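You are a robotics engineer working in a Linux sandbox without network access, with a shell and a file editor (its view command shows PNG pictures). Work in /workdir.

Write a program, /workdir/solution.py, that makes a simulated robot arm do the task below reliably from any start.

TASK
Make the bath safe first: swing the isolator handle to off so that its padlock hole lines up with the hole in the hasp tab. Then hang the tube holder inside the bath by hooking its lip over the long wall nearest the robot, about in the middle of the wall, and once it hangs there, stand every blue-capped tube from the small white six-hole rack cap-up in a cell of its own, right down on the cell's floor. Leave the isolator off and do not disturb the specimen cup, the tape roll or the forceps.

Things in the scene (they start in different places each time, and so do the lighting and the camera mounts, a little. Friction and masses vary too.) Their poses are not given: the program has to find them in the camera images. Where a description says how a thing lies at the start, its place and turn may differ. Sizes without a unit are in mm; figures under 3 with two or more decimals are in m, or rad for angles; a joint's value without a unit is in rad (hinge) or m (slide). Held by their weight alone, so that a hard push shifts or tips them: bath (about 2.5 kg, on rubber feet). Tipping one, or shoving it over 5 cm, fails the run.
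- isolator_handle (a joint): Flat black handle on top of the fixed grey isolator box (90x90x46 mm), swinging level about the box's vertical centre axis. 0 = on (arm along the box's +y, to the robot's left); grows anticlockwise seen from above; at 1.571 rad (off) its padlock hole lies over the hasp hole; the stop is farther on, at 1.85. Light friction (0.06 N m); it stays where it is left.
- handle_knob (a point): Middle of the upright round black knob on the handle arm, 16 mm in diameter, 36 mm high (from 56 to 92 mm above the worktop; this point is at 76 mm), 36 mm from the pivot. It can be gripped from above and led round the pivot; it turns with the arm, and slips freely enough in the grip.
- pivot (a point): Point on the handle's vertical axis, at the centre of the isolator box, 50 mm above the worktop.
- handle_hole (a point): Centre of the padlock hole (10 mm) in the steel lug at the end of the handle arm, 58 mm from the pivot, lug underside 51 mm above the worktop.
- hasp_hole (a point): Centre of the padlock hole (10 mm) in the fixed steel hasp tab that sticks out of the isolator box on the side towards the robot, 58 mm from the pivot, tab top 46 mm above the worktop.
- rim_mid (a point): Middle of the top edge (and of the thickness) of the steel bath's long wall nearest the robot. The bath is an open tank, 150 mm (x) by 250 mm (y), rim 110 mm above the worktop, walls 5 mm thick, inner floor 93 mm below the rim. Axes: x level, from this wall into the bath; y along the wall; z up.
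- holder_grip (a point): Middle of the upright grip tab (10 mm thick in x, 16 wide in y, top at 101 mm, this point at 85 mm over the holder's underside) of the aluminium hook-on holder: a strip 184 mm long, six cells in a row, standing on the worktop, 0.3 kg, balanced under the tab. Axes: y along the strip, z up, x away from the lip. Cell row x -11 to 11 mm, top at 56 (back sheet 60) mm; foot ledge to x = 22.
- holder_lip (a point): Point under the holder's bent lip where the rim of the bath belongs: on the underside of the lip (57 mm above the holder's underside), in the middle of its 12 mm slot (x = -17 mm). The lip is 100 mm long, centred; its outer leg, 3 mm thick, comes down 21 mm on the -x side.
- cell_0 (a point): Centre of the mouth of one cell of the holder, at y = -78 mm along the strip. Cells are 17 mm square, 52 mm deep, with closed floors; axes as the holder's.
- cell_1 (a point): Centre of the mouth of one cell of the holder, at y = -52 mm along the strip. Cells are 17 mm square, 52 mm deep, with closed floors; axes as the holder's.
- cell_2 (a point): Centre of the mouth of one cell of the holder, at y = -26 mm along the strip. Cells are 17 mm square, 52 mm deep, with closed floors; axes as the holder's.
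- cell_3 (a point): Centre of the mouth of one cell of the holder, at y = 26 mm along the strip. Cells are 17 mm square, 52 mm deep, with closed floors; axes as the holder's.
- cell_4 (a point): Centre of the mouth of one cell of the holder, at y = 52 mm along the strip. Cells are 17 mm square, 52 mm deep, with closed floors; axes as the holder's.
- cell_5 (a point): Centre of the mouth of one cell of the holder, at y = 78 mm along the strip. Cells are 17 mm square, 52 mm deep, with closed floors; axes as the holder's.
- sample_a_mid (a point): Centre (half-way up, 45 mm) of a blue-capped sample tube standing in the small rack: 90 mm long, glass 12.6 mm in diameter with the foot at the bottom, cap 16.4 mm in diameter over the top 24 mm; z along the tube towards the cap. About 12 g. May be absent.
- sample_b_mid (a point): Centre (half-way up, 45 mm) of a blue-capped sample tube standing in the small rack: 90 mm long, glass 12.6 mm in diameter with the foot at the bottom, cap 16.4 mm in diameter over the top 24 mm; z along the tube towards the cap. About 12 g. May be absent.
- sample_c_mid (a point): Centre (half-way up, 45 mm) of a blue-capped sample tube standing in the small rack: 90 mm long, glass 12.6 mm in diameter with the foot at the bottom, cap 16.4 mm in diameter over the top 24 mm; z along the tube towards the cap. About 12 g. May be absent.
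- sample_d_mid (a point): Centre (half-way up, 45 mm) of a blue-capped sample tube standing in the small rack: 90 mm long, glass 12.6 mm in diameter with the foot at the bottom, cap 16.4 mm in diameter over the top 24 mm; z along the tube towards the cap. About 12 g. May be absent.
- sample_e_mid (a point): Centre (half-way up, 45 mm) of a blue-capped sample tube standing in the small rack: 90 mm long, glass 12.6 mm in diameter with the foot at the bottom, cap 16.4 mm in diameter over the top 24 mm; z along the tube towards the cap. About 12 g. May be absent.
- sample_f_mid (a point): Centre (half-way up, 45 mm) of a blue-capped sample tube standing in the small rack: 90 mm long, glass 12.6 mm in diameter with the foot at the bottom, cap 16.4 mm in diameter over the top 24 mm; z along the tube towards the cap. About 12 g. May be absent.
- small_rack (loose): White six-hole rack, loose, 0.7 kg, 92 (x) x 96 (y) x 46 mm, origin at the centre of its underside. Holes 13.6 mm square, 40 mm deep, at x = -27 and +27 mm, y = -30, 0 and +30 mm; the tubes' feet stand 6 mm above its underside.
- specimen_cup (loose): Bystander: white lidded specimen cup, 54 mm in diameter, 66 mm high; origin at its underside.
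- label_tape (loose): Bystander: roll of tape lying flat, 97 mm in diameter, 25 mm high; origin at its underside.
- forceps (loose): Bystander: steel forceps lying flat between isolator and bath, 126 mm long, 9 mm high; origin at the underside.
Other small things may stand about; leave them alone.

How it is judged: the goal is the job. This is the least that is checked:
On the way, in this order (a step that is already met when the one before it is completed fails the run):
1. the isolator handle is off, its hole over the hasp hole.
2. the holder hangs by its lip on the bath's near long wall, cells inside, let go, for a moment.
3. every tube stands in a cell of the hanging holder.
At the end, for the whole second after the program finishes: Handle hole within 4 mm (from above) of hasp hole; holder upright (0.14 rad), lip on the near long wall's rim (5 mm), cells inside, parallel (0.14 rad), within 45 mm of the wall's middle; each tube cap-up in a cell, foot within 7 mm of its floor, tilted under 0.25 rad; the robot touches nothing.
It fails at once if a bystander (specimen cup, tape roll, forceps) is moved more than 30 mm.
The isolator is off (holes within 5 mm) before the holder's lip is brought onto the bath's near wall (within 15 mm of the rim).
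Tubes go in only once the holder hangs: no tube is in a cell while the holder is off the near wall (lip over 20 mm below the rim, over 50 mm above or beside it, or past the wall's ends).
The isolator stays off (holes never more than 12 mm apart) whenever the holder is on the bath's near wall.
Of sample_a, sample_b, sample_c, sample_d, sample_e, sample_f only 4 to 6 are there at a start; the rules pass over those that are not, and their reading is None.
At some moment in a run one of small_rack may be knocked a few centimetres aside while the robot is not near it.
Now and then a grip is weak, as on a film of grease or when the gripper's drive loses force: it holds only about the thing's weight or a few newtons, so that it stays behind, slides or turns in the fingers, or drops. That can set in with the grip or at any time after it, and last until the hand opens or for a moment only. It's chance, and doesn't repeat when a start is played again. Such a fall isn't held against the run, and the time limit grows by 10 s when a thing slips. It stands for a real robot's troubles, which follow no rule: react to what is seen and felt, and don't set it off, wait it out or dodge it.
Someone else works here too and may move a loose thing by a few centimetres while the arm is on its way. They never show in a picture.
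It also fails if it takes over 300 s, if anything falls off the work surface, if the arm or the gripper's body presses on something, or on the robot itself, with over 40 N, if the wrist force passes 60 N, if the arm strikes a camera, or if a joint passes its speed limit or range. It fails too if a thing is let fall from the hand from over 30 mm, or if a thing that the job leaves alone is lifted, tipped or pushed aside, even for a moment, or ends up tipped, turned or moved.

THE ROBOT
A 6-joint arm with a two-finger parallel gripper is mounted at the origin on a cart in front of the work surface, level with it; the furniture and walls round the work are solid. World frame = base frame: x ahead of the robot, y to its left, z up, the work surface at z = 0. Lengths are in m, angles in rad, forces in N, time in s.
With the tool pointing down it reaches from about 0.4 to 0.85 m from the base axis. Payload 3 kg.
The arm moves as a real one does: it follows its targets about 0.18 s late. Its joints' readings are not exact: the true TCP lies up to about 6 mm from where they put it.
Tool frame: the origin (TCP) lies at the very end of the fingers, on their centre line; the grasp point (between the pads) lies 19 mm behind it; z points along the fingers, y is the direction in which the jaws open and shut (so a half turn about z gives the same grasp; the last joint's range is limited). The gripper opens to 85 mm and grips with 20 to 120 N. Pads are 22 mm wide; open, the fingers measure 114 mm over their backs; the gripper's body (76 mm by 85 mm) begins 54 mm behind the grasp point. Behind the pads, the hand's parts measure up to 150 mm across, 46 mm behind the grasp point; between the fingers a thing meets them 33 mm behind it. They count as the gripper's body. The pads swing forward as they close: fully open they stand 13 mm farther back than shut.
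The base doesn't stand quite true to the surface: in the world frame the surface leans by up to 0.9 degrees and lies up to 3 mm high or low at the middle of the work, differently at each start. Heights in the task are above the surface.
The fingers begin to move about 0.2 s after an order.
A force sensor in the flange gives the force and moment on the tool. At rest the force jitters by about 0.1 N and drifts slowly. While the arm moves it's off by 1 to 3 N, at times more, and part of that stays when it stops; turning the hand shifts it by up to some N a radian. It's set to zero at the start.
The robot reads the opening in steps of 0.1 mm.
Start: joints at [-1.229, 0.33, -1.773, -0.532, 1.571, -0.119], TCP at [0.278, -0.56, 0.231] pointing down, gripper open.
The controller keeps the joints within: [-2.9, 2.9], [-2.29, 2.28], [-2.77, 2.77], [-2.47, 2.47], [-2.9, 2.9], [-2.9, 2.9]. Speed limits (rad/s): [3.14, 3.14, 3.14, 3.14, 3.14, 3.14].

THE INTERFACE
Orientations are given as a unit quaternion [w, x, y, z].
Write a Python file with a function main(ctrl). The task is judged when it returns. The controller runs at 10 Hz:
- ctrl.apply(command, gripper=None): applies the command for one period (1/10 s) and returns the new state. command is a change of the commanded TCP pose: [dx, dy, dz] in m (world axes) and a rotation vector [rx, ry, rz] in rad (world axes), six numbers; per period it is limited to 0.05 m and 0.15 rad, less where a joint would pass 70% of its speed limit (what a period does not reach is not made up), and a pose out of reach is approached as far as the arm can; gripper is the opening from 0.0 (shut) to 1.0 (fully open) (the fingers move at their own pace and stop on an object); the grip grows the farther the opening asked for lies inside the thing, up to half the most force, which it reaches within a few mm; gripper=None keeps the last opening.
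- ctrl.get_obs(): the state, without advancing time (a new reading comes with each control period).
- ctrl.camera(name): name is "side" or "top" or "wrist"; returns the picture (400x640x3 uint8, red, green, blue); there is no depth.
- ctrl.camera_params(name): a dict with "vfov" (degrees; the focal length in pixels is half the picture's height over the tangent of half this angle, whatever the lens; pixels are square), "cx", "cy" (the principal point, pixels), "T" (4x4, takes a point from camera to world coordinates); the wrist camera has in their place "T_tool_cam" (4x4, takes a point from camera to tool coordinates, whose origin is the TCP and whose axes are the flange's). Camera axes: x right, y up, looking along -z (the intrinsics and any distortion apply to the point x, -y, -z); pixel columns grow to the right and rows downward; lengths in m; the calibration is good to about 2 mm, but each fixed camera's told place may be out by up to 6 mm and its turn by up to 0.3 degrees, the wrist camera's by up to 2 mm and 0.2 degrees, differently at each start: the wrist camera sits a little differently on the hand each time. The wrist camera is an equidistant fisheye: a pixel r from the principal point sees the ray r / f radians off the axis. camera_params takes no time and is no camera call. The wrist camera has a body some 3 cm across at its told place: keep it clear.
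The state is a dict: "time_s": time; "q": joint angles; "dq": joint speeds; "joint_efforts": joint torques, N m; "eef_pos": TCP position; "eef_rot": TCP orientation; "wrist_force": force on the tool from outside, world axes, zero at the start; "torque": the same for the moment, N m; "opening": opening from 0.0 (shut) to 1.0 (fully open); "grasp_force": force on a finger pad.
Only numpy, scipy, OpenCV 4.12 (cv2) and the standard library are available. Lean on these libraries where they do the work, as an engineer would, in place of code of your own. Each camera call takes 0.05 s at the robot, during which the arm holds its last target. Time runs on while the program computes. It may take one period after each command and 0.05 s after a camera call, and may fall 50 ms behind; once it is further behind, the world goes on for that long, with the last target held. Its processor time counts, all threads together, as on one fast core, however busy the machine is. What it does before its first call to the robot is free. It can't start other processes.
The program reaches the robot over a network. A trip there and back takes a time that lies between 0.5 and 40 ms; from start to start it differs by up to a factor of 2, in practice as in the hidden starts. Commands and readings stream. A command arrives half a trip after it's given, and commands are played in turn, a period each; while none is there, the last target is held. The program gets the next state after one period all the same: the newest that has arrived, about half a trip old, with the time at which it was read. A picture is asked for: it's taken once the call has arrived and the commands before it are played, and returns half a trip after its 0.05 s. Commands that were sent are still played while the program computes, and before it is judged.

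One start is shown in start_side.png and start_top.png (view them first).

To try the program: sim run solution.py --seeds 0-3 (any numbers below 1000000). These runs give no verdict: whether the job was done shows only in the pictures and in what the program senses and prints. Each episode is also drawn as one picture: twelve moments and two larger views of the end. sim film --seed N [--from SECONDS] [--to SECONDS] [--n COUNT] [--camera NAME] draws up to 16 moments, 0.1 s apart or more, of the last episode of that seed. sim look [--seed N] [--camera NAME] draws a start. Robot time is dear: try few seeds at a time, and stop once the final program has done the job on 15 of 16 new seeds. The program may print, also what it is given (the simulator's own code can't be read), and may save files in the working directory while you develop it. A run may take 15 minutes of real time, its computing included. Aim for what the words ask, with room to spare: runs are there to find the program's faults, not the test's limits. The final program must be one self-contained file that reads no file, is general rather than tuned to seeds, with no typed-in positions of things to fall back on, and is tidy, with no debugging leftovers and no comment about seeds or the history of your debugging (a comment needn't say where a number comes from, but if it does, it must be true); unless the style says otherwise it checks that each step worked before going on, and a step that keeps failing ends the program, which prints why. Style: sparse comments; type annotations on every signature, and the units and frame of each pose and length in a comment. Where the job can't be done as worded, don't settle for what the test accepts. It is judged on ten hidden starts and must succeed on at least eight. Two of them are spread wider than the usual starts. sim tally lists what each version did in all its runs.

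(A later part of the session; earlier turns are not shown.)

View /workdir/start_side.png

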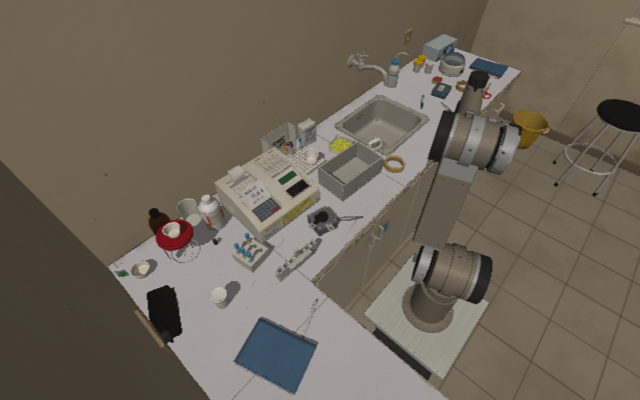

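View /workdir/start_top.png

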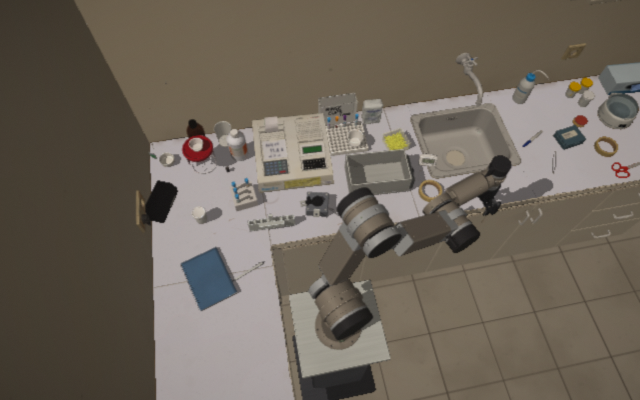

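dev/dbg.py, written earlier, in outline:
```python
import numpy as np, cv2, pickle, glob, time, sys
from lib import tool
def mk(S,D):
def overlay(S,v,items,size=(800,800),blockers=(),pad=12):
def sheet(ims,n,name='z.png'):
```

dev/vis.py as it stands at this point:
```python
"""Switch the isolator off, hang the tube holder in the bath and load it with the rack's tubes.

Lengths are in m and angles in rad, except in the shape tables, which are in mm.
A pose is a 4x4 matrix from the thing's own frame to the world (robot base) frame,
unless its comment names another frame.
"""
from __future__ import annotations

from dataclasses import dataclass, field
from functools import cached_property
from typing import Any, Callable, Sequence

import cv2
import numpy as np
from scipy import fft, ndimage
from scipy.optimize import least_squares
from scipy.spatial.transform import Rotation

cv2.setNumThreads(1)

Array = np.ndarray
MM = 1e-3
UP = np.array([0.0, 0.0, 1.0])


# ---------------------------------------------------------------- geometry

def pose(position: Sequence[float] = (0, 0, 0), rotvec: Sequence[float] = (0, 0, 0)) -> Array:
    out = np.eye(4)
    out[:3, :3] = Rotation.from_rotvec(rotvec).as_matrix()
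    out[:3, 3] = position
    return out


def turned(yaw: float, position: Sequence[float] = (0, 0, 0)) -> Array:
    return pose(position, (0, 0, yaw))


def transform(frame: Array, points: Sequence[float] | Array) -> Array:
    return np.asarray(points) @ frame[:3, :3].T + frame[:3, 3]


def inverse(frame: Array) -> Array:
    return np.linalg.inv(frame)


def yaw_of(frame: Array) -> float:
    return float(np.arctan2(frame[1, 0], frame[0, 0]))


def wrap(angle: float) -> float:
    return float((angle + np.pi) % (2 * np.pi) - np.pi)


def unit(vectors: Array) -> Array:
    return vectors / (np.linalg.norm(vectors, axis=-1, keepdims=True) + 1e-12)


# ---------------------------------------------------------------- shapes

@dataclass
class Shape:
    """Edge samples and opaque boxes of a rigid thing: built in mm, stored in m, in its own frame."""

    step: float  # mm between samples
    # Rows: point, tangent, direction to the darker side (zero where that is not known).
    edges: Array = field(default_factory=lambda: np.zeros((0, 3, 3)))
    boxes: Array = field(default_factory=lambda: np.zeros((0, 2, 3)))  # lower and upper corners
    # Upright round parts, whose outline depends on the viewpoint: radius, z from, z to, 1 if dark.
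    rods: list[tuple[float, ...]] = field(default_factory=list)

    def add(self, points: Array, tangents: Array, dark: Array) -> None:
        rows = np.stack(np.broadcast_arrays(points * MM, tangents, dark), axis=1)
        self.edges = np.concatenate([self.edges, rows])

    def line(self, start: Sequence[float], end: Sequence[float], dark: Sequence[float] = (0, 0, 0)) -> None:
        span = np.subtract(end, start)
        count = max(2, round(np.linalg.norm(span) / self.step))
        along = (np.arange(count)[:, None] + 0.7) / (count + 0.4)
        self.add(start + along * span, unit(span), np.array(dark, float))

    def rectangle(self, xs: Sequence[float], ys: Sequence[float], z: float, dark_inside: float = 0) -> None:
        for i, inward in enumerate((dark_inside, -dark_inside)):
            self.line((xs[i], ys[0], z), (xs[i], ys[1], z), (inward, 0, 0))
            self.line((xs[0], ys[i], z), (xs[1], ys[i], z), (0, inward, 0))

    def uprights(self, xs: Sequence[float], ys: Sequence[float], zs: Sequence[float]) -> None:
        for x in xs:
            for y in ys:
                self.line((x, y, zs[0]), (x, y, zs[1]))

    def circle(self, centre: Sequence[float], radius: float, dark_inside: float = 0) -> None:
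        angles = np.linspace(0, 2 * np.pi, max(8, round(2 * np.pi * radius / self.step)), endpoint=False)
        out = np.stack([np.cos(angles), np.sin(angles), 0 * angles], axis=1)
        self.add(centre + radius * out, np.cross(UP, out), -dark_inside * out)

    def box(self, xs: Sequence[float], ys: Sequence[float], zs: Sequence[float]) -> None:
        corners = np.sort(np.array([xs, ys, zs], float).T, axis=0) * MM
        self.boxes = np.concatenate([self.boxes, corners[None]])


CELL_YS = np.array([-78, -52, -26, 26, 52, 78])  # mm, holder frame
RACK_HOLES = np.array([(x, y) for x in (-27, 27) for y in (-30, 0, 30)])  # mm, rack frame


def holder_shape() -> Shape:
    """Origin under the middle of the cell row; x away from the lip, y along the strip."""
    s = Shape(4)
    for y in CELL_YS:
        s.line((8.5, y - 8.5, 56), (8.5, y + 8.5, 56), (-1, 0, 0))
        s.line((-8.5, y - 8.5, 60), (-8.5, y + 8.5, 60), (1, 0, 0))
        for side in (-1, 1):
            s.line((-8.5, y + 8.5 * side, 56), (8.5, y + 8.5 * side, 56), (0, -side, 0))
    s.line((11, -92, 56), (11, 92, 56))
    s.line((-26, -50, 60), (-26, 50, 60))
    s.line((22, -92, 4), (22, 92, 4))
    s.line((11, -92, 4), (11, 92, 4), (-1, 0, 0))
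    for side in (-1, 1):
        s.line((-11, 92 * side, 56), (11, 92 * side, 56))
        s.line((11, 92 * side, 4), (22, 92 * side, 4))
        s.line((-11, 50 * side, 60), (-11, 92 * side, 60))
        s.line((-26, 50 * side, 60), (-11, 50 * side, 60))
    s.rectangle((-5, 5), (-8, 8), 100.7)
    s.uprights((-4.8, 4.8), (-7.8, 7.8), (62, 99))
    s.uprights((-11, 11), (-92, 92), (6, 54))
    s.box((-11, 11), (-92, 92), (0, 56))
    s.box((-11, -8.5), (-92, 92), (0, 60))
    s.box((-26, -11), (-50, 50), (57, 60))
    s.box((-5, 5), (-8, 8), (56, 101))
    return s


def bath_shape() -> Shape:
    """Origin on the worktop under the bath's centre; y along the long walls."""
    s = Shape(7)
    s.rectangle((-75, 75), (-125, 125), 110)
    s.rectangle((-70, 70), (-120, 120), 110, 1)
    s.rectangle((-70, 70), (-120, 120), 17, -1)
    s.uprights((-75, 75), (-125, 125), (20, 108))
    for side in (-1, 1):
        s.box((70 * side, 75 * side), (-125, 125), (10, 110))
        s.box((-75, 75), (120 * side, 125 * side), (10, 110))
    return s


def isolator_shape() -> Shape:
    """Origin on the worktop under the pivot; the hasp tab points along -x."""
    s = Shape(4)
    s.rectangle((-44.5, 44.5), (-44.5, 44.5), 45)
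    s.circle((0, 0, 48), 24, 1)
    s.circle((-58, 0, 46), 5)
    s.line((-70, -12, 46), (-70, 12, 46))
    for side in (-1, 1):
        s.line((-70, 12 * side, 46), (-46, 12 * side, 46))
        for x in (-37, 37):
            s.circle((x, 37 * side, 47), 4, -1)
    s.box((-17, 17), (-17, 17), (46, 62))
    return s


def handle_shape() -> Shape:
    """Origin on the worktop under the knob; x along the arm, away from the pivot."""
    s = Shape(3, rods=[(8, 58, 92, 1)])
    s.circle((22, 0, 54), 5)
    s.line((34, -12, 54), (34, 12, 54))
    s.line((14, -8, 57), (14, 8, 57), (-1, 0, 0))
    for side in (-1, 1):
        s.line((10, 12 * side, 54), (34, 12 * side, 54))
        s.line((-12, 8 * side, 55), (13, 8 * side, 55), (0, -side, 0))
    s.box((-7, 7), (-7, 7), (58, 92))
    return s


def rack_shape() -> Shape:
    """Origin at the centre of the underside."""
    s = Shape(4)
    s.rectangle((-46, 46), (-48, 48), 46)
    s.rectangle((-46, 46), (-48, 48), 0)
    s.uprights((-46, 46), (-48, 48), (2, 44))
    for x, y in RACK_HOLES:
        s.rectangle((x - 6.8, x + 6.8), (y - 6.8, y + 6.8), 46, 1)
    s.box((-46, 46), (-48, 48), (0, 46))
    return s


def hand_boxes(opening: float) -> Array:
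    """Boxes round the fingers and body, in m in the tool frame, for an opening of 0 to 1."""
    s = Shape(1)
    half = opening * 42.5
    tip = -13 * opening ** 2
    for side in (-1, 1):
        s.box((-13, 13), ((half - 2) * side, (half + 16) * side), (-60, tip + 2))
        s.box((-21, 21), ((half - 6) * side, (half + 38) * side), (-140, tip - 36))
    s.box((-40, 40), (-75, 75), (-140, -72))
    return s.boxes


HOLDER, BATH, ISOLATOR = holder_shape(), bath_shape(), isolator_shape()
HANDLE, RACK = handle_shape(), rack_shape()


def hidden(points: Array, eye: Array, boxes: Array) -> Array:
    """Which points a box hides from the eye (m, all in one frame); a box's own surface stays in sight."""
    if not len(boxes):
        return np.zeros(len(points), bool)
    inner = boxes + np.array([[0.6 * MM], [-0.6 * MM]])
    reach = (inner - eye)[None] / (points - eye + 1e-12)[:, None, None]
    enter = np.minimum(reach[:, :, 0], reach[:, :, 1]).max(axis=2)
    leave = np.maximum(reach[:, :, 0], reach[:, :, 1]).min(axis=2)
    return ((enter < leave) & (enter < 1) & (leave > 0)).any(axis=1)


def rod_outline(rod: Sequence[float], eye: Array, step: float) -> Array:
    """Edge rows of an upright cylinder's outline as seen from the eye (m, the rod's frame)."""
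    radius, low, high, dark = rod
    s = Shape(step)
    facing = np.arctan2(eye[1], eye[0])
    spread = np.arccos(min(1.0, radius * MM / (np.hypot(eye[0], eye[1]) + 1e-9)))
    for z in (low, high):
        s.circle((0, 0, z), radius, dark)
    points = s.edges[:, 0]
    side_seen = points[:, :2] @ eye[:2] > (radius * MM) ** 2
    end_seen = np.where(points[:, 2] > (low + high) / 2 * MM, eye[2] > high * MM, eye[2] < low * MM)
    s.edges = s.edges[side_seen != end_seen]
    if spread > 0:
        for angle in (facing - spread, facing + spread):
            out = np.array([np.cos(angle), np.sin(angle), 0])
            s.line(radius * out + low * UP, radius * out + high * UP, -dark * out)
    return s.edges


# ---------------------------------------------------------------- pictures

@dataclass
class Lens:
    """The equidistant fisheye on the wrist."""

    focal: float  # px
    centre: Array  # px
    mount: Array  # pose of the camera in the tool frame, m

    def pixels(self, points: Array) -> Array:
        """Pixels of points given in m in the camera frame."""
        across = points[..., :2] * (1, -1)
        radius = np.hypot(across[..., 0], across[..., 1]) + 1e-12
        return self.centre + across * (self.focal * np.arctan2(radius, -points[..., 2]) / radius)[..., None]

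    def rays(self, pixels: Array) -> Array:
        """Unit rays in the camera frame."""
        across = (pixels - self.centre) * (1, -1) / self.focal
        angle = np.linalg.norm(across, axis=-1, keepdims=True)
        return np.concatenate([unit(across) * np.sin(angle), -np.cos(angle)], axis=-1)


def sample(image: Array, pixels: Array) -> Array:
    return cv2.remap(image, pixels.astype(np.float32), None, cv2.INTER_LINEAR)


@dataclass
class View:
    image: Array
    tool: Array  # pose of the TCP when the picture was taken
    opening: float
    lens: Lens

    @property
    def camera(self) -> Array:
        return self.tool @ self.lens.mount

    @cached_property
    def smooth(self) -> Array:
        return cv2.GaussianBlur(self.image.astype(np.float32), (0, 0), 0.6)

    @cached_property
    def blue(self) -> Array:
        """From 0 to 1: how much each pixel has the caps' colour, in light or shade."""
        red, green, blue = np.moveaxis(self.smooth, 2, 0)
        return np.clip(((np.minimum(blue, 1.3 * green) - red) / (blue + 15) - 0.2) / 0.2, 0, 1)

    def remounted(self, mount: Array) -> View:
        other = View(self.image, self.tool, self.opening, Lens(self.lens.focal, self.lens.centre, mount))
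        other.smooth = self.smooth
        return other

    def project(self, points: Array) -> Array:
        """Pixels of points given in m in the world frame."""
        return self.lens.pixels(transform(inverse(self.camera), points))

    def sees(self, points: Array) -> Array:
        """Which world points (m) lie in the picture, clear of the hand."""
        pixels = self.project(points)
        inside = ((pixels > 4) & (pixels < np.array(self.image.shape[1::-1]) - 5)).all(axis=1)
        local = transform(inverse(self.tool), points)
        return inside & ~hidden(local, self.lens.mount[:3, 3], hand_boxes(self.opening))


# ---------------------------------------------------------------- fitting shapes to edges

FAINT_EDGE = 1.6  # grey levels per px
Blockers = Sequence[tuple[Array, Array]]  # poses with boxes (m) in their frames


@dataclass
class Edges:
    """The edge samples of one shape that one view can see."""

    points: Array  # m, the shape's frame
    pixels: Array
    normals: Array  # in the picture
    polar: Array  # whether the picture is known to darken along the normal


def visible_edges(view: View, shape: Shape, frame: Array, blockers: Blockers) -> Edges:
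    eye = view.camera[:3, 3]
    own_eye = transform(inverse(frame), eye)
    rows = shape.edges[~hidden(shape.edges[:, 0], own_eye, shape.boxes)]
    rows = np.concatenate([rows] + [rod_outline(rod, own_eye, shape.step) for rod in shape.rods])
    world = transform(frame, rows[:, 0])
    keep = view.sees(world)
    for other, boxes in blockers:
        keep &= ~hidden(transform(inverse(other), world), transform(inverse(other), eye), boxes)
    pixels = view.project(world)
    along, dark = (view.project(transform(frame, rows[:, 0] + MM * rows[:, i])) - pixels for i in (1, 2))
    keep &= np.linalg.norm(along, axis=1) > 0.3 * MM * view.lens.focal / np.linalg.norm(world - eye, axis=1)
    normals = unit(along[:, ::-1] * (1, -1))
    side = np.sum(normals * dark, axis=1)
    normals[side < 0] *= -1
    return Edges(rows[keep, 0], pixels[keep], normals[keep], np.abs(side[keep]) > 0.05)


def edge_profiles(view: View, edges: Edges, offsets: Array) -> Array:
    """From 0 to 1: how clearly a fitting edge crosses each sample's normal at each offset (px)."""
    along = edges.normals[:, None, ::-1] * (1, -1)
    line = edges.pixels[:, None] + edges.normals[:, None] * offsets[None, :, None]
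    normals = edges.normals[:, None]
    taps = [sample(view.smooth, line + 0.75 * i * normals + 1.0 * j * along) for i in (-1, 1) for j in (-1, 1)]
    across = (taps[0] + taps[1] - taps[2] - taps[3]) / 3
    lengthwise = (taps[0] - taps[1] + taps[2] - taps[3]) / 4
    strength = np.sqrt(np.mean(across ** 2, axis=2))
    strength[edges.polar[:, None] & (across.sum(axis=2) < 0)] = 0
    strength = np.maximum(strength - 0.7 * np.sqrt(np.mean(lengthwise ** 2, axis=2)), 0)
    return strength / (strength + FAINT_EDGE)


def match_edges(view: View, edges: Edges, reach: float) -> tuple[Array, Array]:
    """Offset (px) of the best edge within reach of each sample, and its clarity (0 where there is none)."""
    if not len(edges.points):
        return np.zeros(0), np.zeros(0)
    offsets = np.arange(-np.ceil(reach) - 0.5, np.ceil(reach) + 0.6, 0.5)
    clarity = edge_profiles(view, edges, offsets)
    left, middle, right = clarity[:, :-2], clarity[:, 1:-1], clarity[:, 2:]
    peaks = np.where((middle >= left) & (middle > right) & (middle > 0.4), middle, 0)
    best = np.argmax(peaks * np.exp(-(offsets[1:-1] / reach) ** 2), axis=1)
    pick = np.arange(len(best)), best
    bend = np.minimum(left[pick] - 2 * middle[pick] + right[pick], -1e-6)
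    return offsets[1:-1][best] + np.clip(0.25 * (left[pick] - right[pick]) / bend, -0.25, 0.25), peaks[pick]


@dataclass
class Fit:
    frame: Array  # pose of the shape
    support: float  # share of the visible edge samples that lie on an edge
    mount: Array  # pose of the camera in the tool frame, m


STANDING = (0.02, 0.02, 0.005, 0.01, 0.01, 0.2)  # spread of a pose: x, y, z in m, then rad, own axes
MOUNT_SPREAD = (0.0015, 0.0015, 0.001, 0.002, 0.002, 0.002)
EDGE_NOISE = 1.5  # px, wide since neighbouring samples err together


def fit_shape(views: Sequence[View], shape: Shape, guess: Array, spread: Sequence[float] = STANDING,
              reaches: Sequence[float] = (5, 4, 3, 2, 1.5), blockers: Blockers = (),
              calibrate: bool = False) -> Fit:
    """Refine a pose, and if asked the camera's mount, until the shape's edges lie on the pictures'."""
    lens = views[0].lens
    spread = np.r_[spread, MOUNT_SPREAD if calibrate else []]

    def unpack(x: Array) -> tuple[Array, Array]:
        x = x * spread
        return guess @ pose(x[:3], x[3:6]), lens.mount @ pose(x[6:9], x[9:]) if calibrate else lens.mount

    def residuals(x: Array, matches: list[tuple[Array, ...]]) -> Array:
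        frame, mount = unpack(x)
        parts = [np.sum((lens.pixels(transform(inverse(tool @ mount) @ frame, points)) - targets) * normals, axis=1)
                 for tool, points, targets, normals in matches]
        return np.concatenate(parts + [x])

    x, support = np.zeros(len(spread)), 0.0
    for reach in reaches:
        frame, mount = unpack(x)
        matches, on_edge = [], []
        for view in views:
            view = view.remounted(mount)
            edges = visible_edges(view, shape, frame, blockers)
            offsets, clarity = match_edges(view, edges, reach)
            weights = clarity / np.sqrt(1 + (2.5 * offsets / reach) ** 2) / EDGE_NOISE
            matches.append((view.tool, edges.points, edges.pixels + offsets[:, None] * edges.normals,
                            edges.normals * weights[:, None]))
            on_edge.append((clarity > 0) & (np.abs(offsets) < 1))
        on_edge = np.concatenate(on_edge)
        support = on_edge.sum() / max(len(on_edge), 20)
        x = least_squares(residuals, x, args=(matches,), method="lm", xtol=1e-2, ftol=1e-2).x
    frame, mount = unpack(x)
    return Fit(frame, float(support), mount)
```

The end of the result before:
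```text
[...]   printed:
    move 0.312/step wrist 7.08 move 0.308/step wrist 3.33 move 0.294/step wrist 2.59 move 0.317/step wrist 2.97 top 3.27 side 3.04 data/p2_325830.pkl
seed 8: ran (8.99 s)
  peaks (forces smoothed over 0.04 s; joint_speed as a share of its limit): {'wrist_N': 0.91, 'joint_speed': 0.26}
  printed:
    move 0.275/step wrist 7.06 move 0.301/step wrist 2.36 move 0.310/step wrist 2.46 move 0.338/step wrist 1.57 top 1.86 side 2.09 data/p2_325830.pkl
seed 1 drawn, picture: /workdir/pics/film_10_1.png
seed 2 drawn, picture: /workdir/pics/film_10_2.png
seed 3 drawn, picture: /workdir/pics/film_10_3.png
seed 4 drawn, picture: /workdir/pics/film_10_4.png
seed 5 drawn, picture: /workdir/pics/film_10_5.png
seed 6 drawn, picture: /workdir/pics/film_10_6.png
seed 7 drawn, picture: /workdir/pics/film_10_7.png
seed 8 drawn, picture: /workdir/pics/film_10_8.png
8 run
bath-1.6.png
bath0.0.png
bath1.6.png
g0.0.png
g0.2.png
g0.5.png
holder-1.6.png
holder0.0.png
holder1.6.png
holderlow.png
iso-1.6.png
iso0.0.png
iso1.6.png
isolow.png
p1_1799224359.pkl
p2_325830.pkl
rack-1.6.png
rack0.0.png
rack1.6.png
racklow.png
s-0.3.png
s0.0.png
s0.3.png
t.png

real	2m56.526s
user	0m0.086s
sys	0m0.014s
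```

```bash
cd /workdir && python3 - <<'E'
s=open('dev/vis.py').read()
s+='''

def nudge(views: Sequence[View], shape: Shape, guess: Array, ranges: Sequence[float], blockers: Blockers = ()) -> Array:
    """The best pose on a grid round the guess; ranges are in m and rad along and about its own axes."""
    offsets = np.arange(-24.0, 24.5)
    slopes, profiles = [], []
    for view in views:
        edges = visible_edges(view, shape, guess, blockers)
        if len(edges.points):
            moved = [view.project(transform(guess @ pose(d[:3], d[3:]), edges.points)) for d in np.eye(6) * 1e-4]
            slopes.append(np.sum((moved - edges.pixels) * edges.normals, axis=2) / 1e-4)
            profiles.append(ndimage.gaussian_filter1d(edge_profiles(view, edges, offsets) ** 2, 0.5, axis=1))
    if not slopes:
        return guess
    thin = 1 + sum(map(len, profiles)) // 500
    slopes, profiles = np.hstack(slopes)[:, ::thin], np.vstack(profiles)[::thin]
    counts = np.ceil(np.asarray(ranges) * slopes.std(axis=1) / 1.1).astype(int)
    axes = [np.linspace(-r, r, 2 * n + 1) for r, n in zip(ranges, counts)]
    grid = np.stack(np.meshgrid(*axes), axis=-1).reshape(-1, 6).astype(np.float32)
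    columns = np.clip(grid @ slopes.astype(np.float32) + 24.5, 0, len(offsets) - 1).astype(np.intp)
    best = grid[np.argmax(profiles[np.arange(len(profiles)), columns].sum(axis=1))]
    return guess @ pose(best[:3], best[3:])


def track(views: Sequence[View], shape: Shape, guess: Array, ranges: Sequence[float] = (0.005, 0.005, 0.005, 0, 0, 0.05),
          spread: Sequence[float] = STANDING, blockers: Blockers = ()) -> Fit:
    return fit_shape(views, shape, nudge(views, shape, guess, ranges, blockers), spread, blockers=blockers)


# ---------------------------------------------------------------- searching the worktop

GRID = 0.002  # m per cell of a plan view


@dataclass
class Plan:
    """The pictures laid flat on a level plane over a patch of the worktop."""

    views: Sequence[View]
    xs: tuple[float, float]  # m, world frame
    ys: tuple[float, float]

    def blend(self, height: float, feature: Callable[[View, Array], Array]) -> Array:
        """A feature of the pictures on the plane at a height (m), from the views most nearly overhead."""
        x, y = np.meshgrid(np.arange(*self.xs, GRID), np.arange(*self.ys, GRID), indexing="ij")
        points = np.stack([x, y, np.full_like(x, height)], axis=-1)
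        total, weights = 0.0, 1e-4
        for view in self.views:
            sparse = points[::4, ::4]
            seen = view.sees(sparse.reshape(-1, 3)).reshape(sparse.shape[:2])
            steep = unit(view.camera[:3, 3] - sparse)[..., 2] ** 8
            weight = cv2.resize(cv2.erode(seen * steep, None), x.shape[::-1])
            total, weights = total + weight * feature(view, view.project(points)), weights + weight
        return total / weights

    def matches(self, layers: Sequence[tuple[Array, Array, Array]], yaws: Array, count: int) -> list[Array]:
        """Poses on the worktop, best first, for layers of (plan view, points in m, complex weights)."""
        size = layers[0][0].shape
        padded = [fft.next_fast_len(n + 60) for n in size]
        spectra = [fft.fft2(cv2.GaussianBlur(plan.real, (0, 0), 0.8) + 1j * cv2.GaussianBlur(plan.imag, (0, 0), 0.8),
                            padded).astype(np.complex64) for plan, _, _ in layers]
        best, best_yaw = np.full(size, -np.inf), np.zeros(size)
        for yaw in yaws:
            product = 0
            for spectrum, (_, points, weights) in zip(spectra, layers):
                cells = np.rint(transform(turned(yaw), points)[:, :2] / GRID).astype(int) % padded
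                template = np.zeros(padded, np.complex64)
                np.add.at(template, tuple(cells.T), weights * np.exp(2j * yaw) if np.iscomplexobj(weights) else weights)
                product = product + spectrum * fft.fft2(template).conj()
            score = fft.ifft2(product).real[:size[0], :size[1]]
            best_yaw[score > best] = yaw
            best = np.maximum(best, score)
        peaks = np.argwhere(best == ndimage.maximum_filter(best, 9))
        peaks = peaks[np.argsort(-best[tuple(peaks.T)])[:count]]
        self.scores = best[tuple(peaks.T)]
        return [turned(best_yaw[i, j], (self.xs[0] + i * GRID, self.ys[0] + j * GRID, 0)) for i, j in peaks]

    def edge_layer(self, shape: Shape, height: float) -> tuple[Array, Array, Array]:
        """The shape's level edges near a height (m), with their directions as doubled angles."""
        rows = shape.edges[(np.abs(shape.edges[:, 0, 2] - height) < 0.005) & (np.abs(shape.edges[:, 1, 2]) < 0.1)]
        weights = -(rows[:, 1, 0] + 1j * rows[:, 1, 1]) ** 2
        return self.blend(height, edge_directions), rows[:, 0], (weights - weights.mean()) / len(rows)

    def cap_layer(self) -> tuple[Array, Array, Array]:
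        points = np.c_[RACK_HOLES * MM, np.zeros(len(RACK_HOLES))]
        return self.blend(0.086, lambda view, pixels: sample(view.blue, pixels)) + 0j, points, np.full(len(points), 0.05)


def edge_directions(view: View, pixels: Array) -> Array:
    flat = sample(view.smooth, pixels)
    gx, gy = cv2.Sobel(flat, -1, 0, 1, scale=1 / 8), cv2.Sobel(flat, -1, 1, 0, scale=1 / 8)
    doubled = cv2.transform(gx * gx - gy * gy, np.ones((1, 3)) / 3) + 2j * cv2.transform(gx * gy, np.ones((1, 3)) / 3)
    return doubled / (np.abs(doubled) + 1.5 * FAINT_EDGE ** 2)
'''
s=s.replace("reaches: Sequence[float] = (5, 4, 3, 2, 1.5)","reaches: Sequence[float] = (3, 2.5, 2, 1.5, 1.5)")
open('dev/vis.py','w').write(s)
E
cat > dev/t5.py <<'E'
from dbg import *
import vis as S
ims=[]
for fn,n in ((glob.glob('data/p1_*')[0],3),('data/p2_325830.pkl',4)):
    D=pickle.load(open(fn,'rb'));lens,vs=mk(S,D);vs=vs[:n]
    P=S.Plan(vs,(0.27,0.80),(-0.55,0.6))
    for name,sh,h,yaws,flips in (('holder',S.HOLDER,.058,np.arange(-1.57,1.57,.04),(0,np.pi)),('bath',S.BATH,.11,np.arange(-1.57,1.57,.04),(0,)),('iso',S.ISOLATOR,.046,np.arange(-.8,.8,.06),(0,)),('rack',S.RACK,.046,np.arange(-1.57,1.57,.06),(0,))):
        t=time.process_time()
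        L=[P.edge_layer(sh,h)]+([P.cap_layer()] if name=='rack' else [])
        t1=time.process_time()
        c=P.matches(L,yaws,4);t2=time.process_time()
        fs=[]
        for g,sc in zip(c,P.scores):
            near=sorted(vs,key=lambda v:np.linalg.norm(v.camera[:3,3]-g[:3,3]))[:2]
            for fl in flips:
                f=S.track(near,sh,g@S.turned(fl));fs.append((f.support,f,near))
                print(name,'%.2f'%sc,show(g)[[0,1,5]],show(f.frame),'%.2f'%f.support)
        print('t',t1-t,t2-t1,time.process_time()-t2)
        _,f,near=max(fs,key=lambda a:a[0]);ims+=[overlay(S,v,[(sh,f.frame)],(450,450)) for v in near]
sheet(ims,4)
E
python3 dev/t5.py
```

View /workdir/z.png

```text
holder 0.41 [492.   192.     0.19] [493.1858 192.4818   3.3873  -0.0012   0.0033   0.1889] 0.80
holder 0.41 [492.   192.     0.19] [494.0076 192.5027   5.4548  -0.005   -0.0003  -2.9476] 0.69
holder 0.28 [498.   168.     0.19] [494.6168 170.5775  -6.1415   0.0007  -0.002    0.1936] 0.57
holder 0.28 [498.   168.     0.19] [498.9881 167.0901   5.6416  -0.004    0.0015  -2.9524] 0.40
holder 0.28 [488.   218.     0.19] [485.3716 217.9722  -5.9105   0.0002  -0.0017   0.1933] 0.57
holder 0.28 [488.   218.     0.19] [488.8583 218.0191   5.0542  -0.0017   0.0023  -2.9452] 0.45
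holder 0.22 [484.   244.     0.19] [483.7526 243.7245   3.4807   0.0009   0.       0.1832] 0.44
holder 0.22 [484.   244.     0.19] [484.1607 243.6138   5.7449  -0.0021   0.0013  -2.9475] 0.33
t 0.3017789209999999 1.4042818120000002 1.1654095509999998
bath 0.65 [ 582.   -274.     -0.25] [ 586.3028 -272.9398    3.9737    0.0024   -0.0079   -0.2293] 0.71
bath 0.42 [ 578.   -290.     -0.25] [ 582.2169 -289.8954    5.2625   -0.0085   -0.0064   -0.2293] 0.49
bath 0.32 [ 572.   -316.     -0.25] [ 574.2596 -323.5583    6.8298   -0.0029   -0.0075   -0.234 ] 0.40
bath 0.31 [ 550.   -214.      1.35] [ 548.6931 -212.8944    3.8486   -0.0012   -0.0029    1.347 ] 0.37
t 0.2285337759999999 1.2124393959999997 1.7313442289999994
iso 0.52 [468.    14.     0.22] [470.2575  14.0612   2.8117   0.0006  -0.0024   0.185 ] 0.71
iso 0.31 [ 744.   -412.      0.22] [ 745.0752 -417.1704    3.9058   -0.0025    0.0002    0.2327] 0.44
iso 0.27 [ 336.   -226.     -0.02] [ 336.   -226.      0.      0.      0.     -0.02] 0.00
iso 0.26 [ 338.   -320.     -0.02] [ 332.4246 -314.9226    2.5253    0.       -0.        0.0321] 0.20
t 0.21164141000000036 0.4504710319999994 0.30358519300000175
rack 0.73 [578.   380.     0.71] [578.3987 377.5701   7.8924   0.0029  -0.0002   0.7067] 0.77
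rack 0.40 [596.   358.     0.71] [594.902  359.1731   3.4223   0.0019  -0.0032   0.6973] 0.41
rack 0.38 [ 744.   -416.      0.17] [ 749.5866 -420.7417    2.5558    0.0059    0.0044    0.2111] 0.52
rack 0.33 [ 338.   -222.      1.55] [ 336.9989 -225.5051   -5.3391   -0.       -0.0002    1.481 ] 0.26
t 0.4520427740000006 1.1201543949999984 0.3873923690000005
holder 0.53 [434.   342.    -0.13] [433.029  341.5414   0.5439   0.0026   0.0103  -0.1475] 0.89
holder 0.53 [434.   342.    -0.13] [435.2134 341.0413   0.4729  -0.0014   0.0148   2.9922] 0.79
holder 0.36 [430.   316.    -0.13] [429.1634 315.9221   0.3225   0.0006   0.012   -0.1474] 0.63
holder 0.36 [430.   316.    -0.13] [431.2215 315.5449   0.511    0.0003   0.0108   2.9934] 0.55
holder 0.35 [438.   366.    -0.13] [436.6807 367.5788  -0.6732   0.001    0.0118  -0.1465] 0.67
holder 0.35 [438.   366.    -0.13] [438.8993 367.0177  -0.0359  -0.0006   0.0116   2.9939] 0.62
holder 0.28 [442.   392.    -0.13] [440.4944 393.3923  -0.6151   0.0022   0.0103  -0.1444] 0.56
holder 0.28 [442.   392.    -0.13] [442.5123 393.0565  -1.1105  -0.0014   0.0082   2.9928] 0.48
t 0.2870502229999996 1.2074709089999995 2.6865674619999993
bath 0.67 [ 546.   -260.      0.15] [ 544.6941 -260.7634    3.9241   -0.0019   -0.0079    0.1459] 0.77
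bath 0.46 [ 542.   -242.      0.15] [ 541.7537 -241.0034    2.9393   -0.0056   -0.0111    0.1501] 0.60
bath 0.40 [714.   -48.     1.51] [715.4118 -51.0372   6.1216   0.0018   0.0014   1.5247] 0.47
bath 0.36 [722.   104.     1.55] [721.7256  99.0395   6.0439   0.0031   0.0029   1.5076] 0.31
t 0.21131502999999974 1.247843850999999 1.7328330370000025
iso 0.62 [470.    68.     0.46] [469.667   67.1856   0.116   -0.0008   0.002    0.442 ] 0.82
iso 0.29 [ 728.   -420.      0.16] [ 723.5076 -418.4559    8.8821   -0.0026    0.0003    0.1989] 0.55
iso 0.28 [ 314.   -390.     -0.02] [ 316.8222 -389.921    11.234    -0.0007    0.002     0.011 ] 0.49
iso 0.26 [ 336.   -390.     -0.02] [ 339.5293 -389.6086   10.8549   -0.        0.001     0.0132] 0.39
t 0.23748010299999933 0.4027998229999987 0.3215126700000006
rack 0.73 [608.   366.    -1.03] [607.4371 365.2742   0.1484   0.0012   0.001   -0.9999] 0.90
rack 0.42 [582.   350.    -1.03] [581.9966 348.9581   0.0888   0.0022   0.0009  -1.0013] 0.39
rack 0.36 [ 744.   -416.     -1.39] [ 752.163  -419.1479   -2.1265   -0.0019    0.0026   -1.3576] 0.65
rack 0.36 [692.   -28.     1.55] [696.8575 -29.8905   0.4502  -0.0014   0.0006   1.5117] 0.33
t 0.49367772299999757 1.3845761960000011 0.46237361900000096
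```

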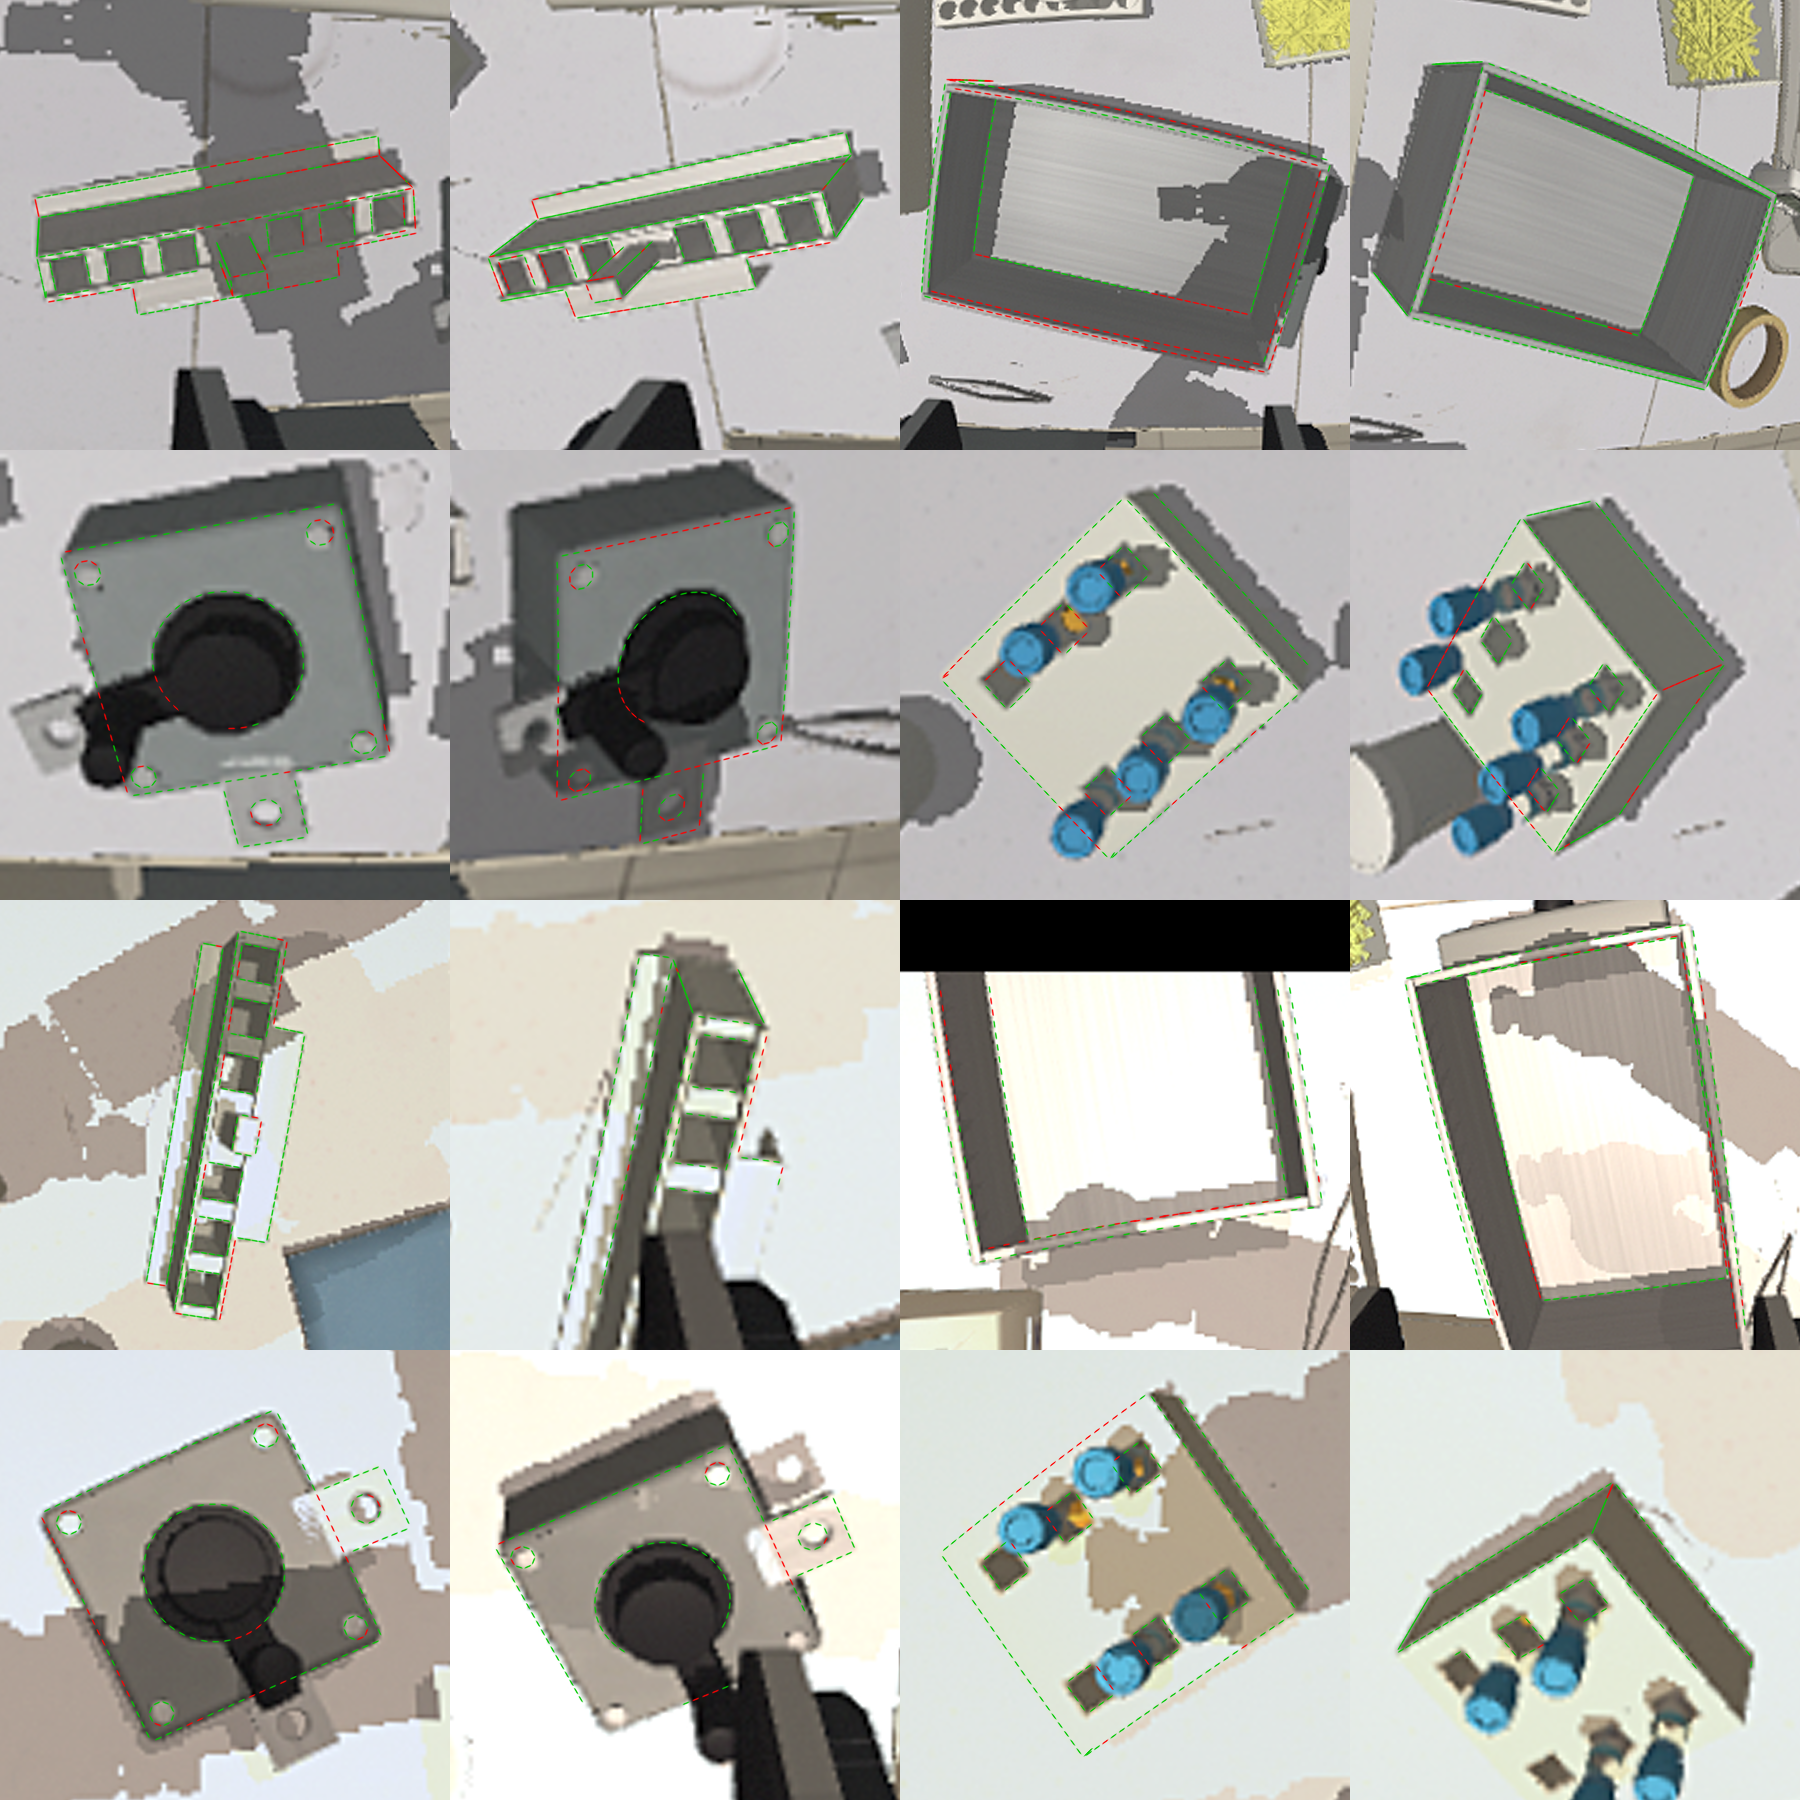

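```bash
cd /workdir && cat > dev/t6.py <<'E'
from dbg import *
import vis as S
D=pickle.load(open(glob.glob('data/p1_*')[0],'rb'))
lens,vs=mk(S,D);V=dict(zip([x['name'] for x in D['out'] if x['cam']=='wrist'],vs))
m0=lens.mount.copy()
iso=['iso1.6','iso0.0','iso-1.6'];hol=['holder1.6','holder0.0','holder-1.6'];ba=['bath1.6','bath0.0','bath-1.6'];ra=['rack1.6','rack0.0','rack-1.6']
gi=S.turned(0.19,(0.471,0.014,0.004));gh=S.turned(0.19,(0.495,0.193,0.006));gb=S.turned(-0.23,(0.586,-0.273,0.004));gr=S.turned(0.707,(0.578,0.3775,0.007))
for names,sh,g in ((iso,S.ISOLATOR,gi),(hol,S.HOLDER,gh),(ra,S.RACK,gr),(ba,S.BATH,gb)):
    lens.mount=m0
    f=S.fit_shape([V[n] for n in names],sh,g,reaches=(5,4,3,2,1.5,1.5),calibrate=True)
    print(show(f.frame),f.support,show(f.mount@S.inverse(m0))[3:],1000*(f.mount[:3,3]-m0[:3,3]))
    lens.mount=f.mount
    for n in names:
        q=S.fit_shape([V[n]],sh,f.frame);print('   ',n,show(q.frame),q.support)
sheet([overlay(S,V[n],[(S.BATH,f.frame)],(900,900)) for n in ba+['s-0.3']],2)
E
python3 dev/t6.py
```

View /workdir/z.png

```text
[471.4506  14.5457   4.8505   0.0011  -0.0042   0.1856] 0.7854477611940298 [0.0001 0.0002 0.0001] [ 0.9675 -0.2317  0.2128]
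    iso1.6 [471.6577  14.9443   5.5383   0.0048  -0.0053   0.1833] 0.8166666666666667
    iso0.0 [471.2702  14.6236   4.3401   0.0006  -0.0049   0.1888] 0.7865168539325843
    iso-1.6 [471.5066  14.3262   5.1453  -0.0006  -0.0056   0.1826] 0.8426966292134831
[495.6058 193.2566   7.3233   0.0069  -0.0003   0.1926] 0.8633017875920084 [-0.0001  0.0005  0.0001] [ 0.6134 -0.3544  0.1665]
    holder1.6 [495.6355 193.0233   7.1065   0.006   -0.0009   0.1927] 0.9137931034482759
    holder0.0 [495.7147 193.2778   7.7466   0.0077   0.0012   0.1937] 0.9131652661064426
    holder-1.6 [495.6485 193.5802   6.7138   0.0066  -0.0009   0.1895] 0.726530612244898
[580.1147 377.7041   9.7216   0.0031  -0.0069   0.6999] 0.7979041916167665 [-0.0002  0.0005  0.0001] [ 0.4481 -0.5014  0.1996]
    rack1.6 [580.0964 377.7033   9.5767   0.0023  -0.0072   0.6982] 0.8118811881188119
    rack0.0 [580.532  378.0129  10.3422   0.006   -0.0135   0.6959] 0.8283261802575107
    rack-1.6 [580.4112 377.6219  10.1881   0.0018  -0.0119   0.6962] 0.8412017167381974
[ 584.2607 -272.3443    5.6665    0.0037   -0.007    -0.229 ] 0.9833729216152018 [-0.001   0.0015  0.0001] [-0.0459 -0.6373  0.0617]
    bath1.6 [ 584.1604 -272.5818    5.908     0.0019   -0.0073   -0.229 ] 0.984313725490196
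    bath0.0 [ 584.1472 -272.219     5.5649    0.0052   -0.0046   -0.229 ] 0.9908814589665653
    bath-1.6 [ 584.4916 -272.2188    5.8094    0.0048   -0.0107   -0.2289] 0.9844961240310077
```

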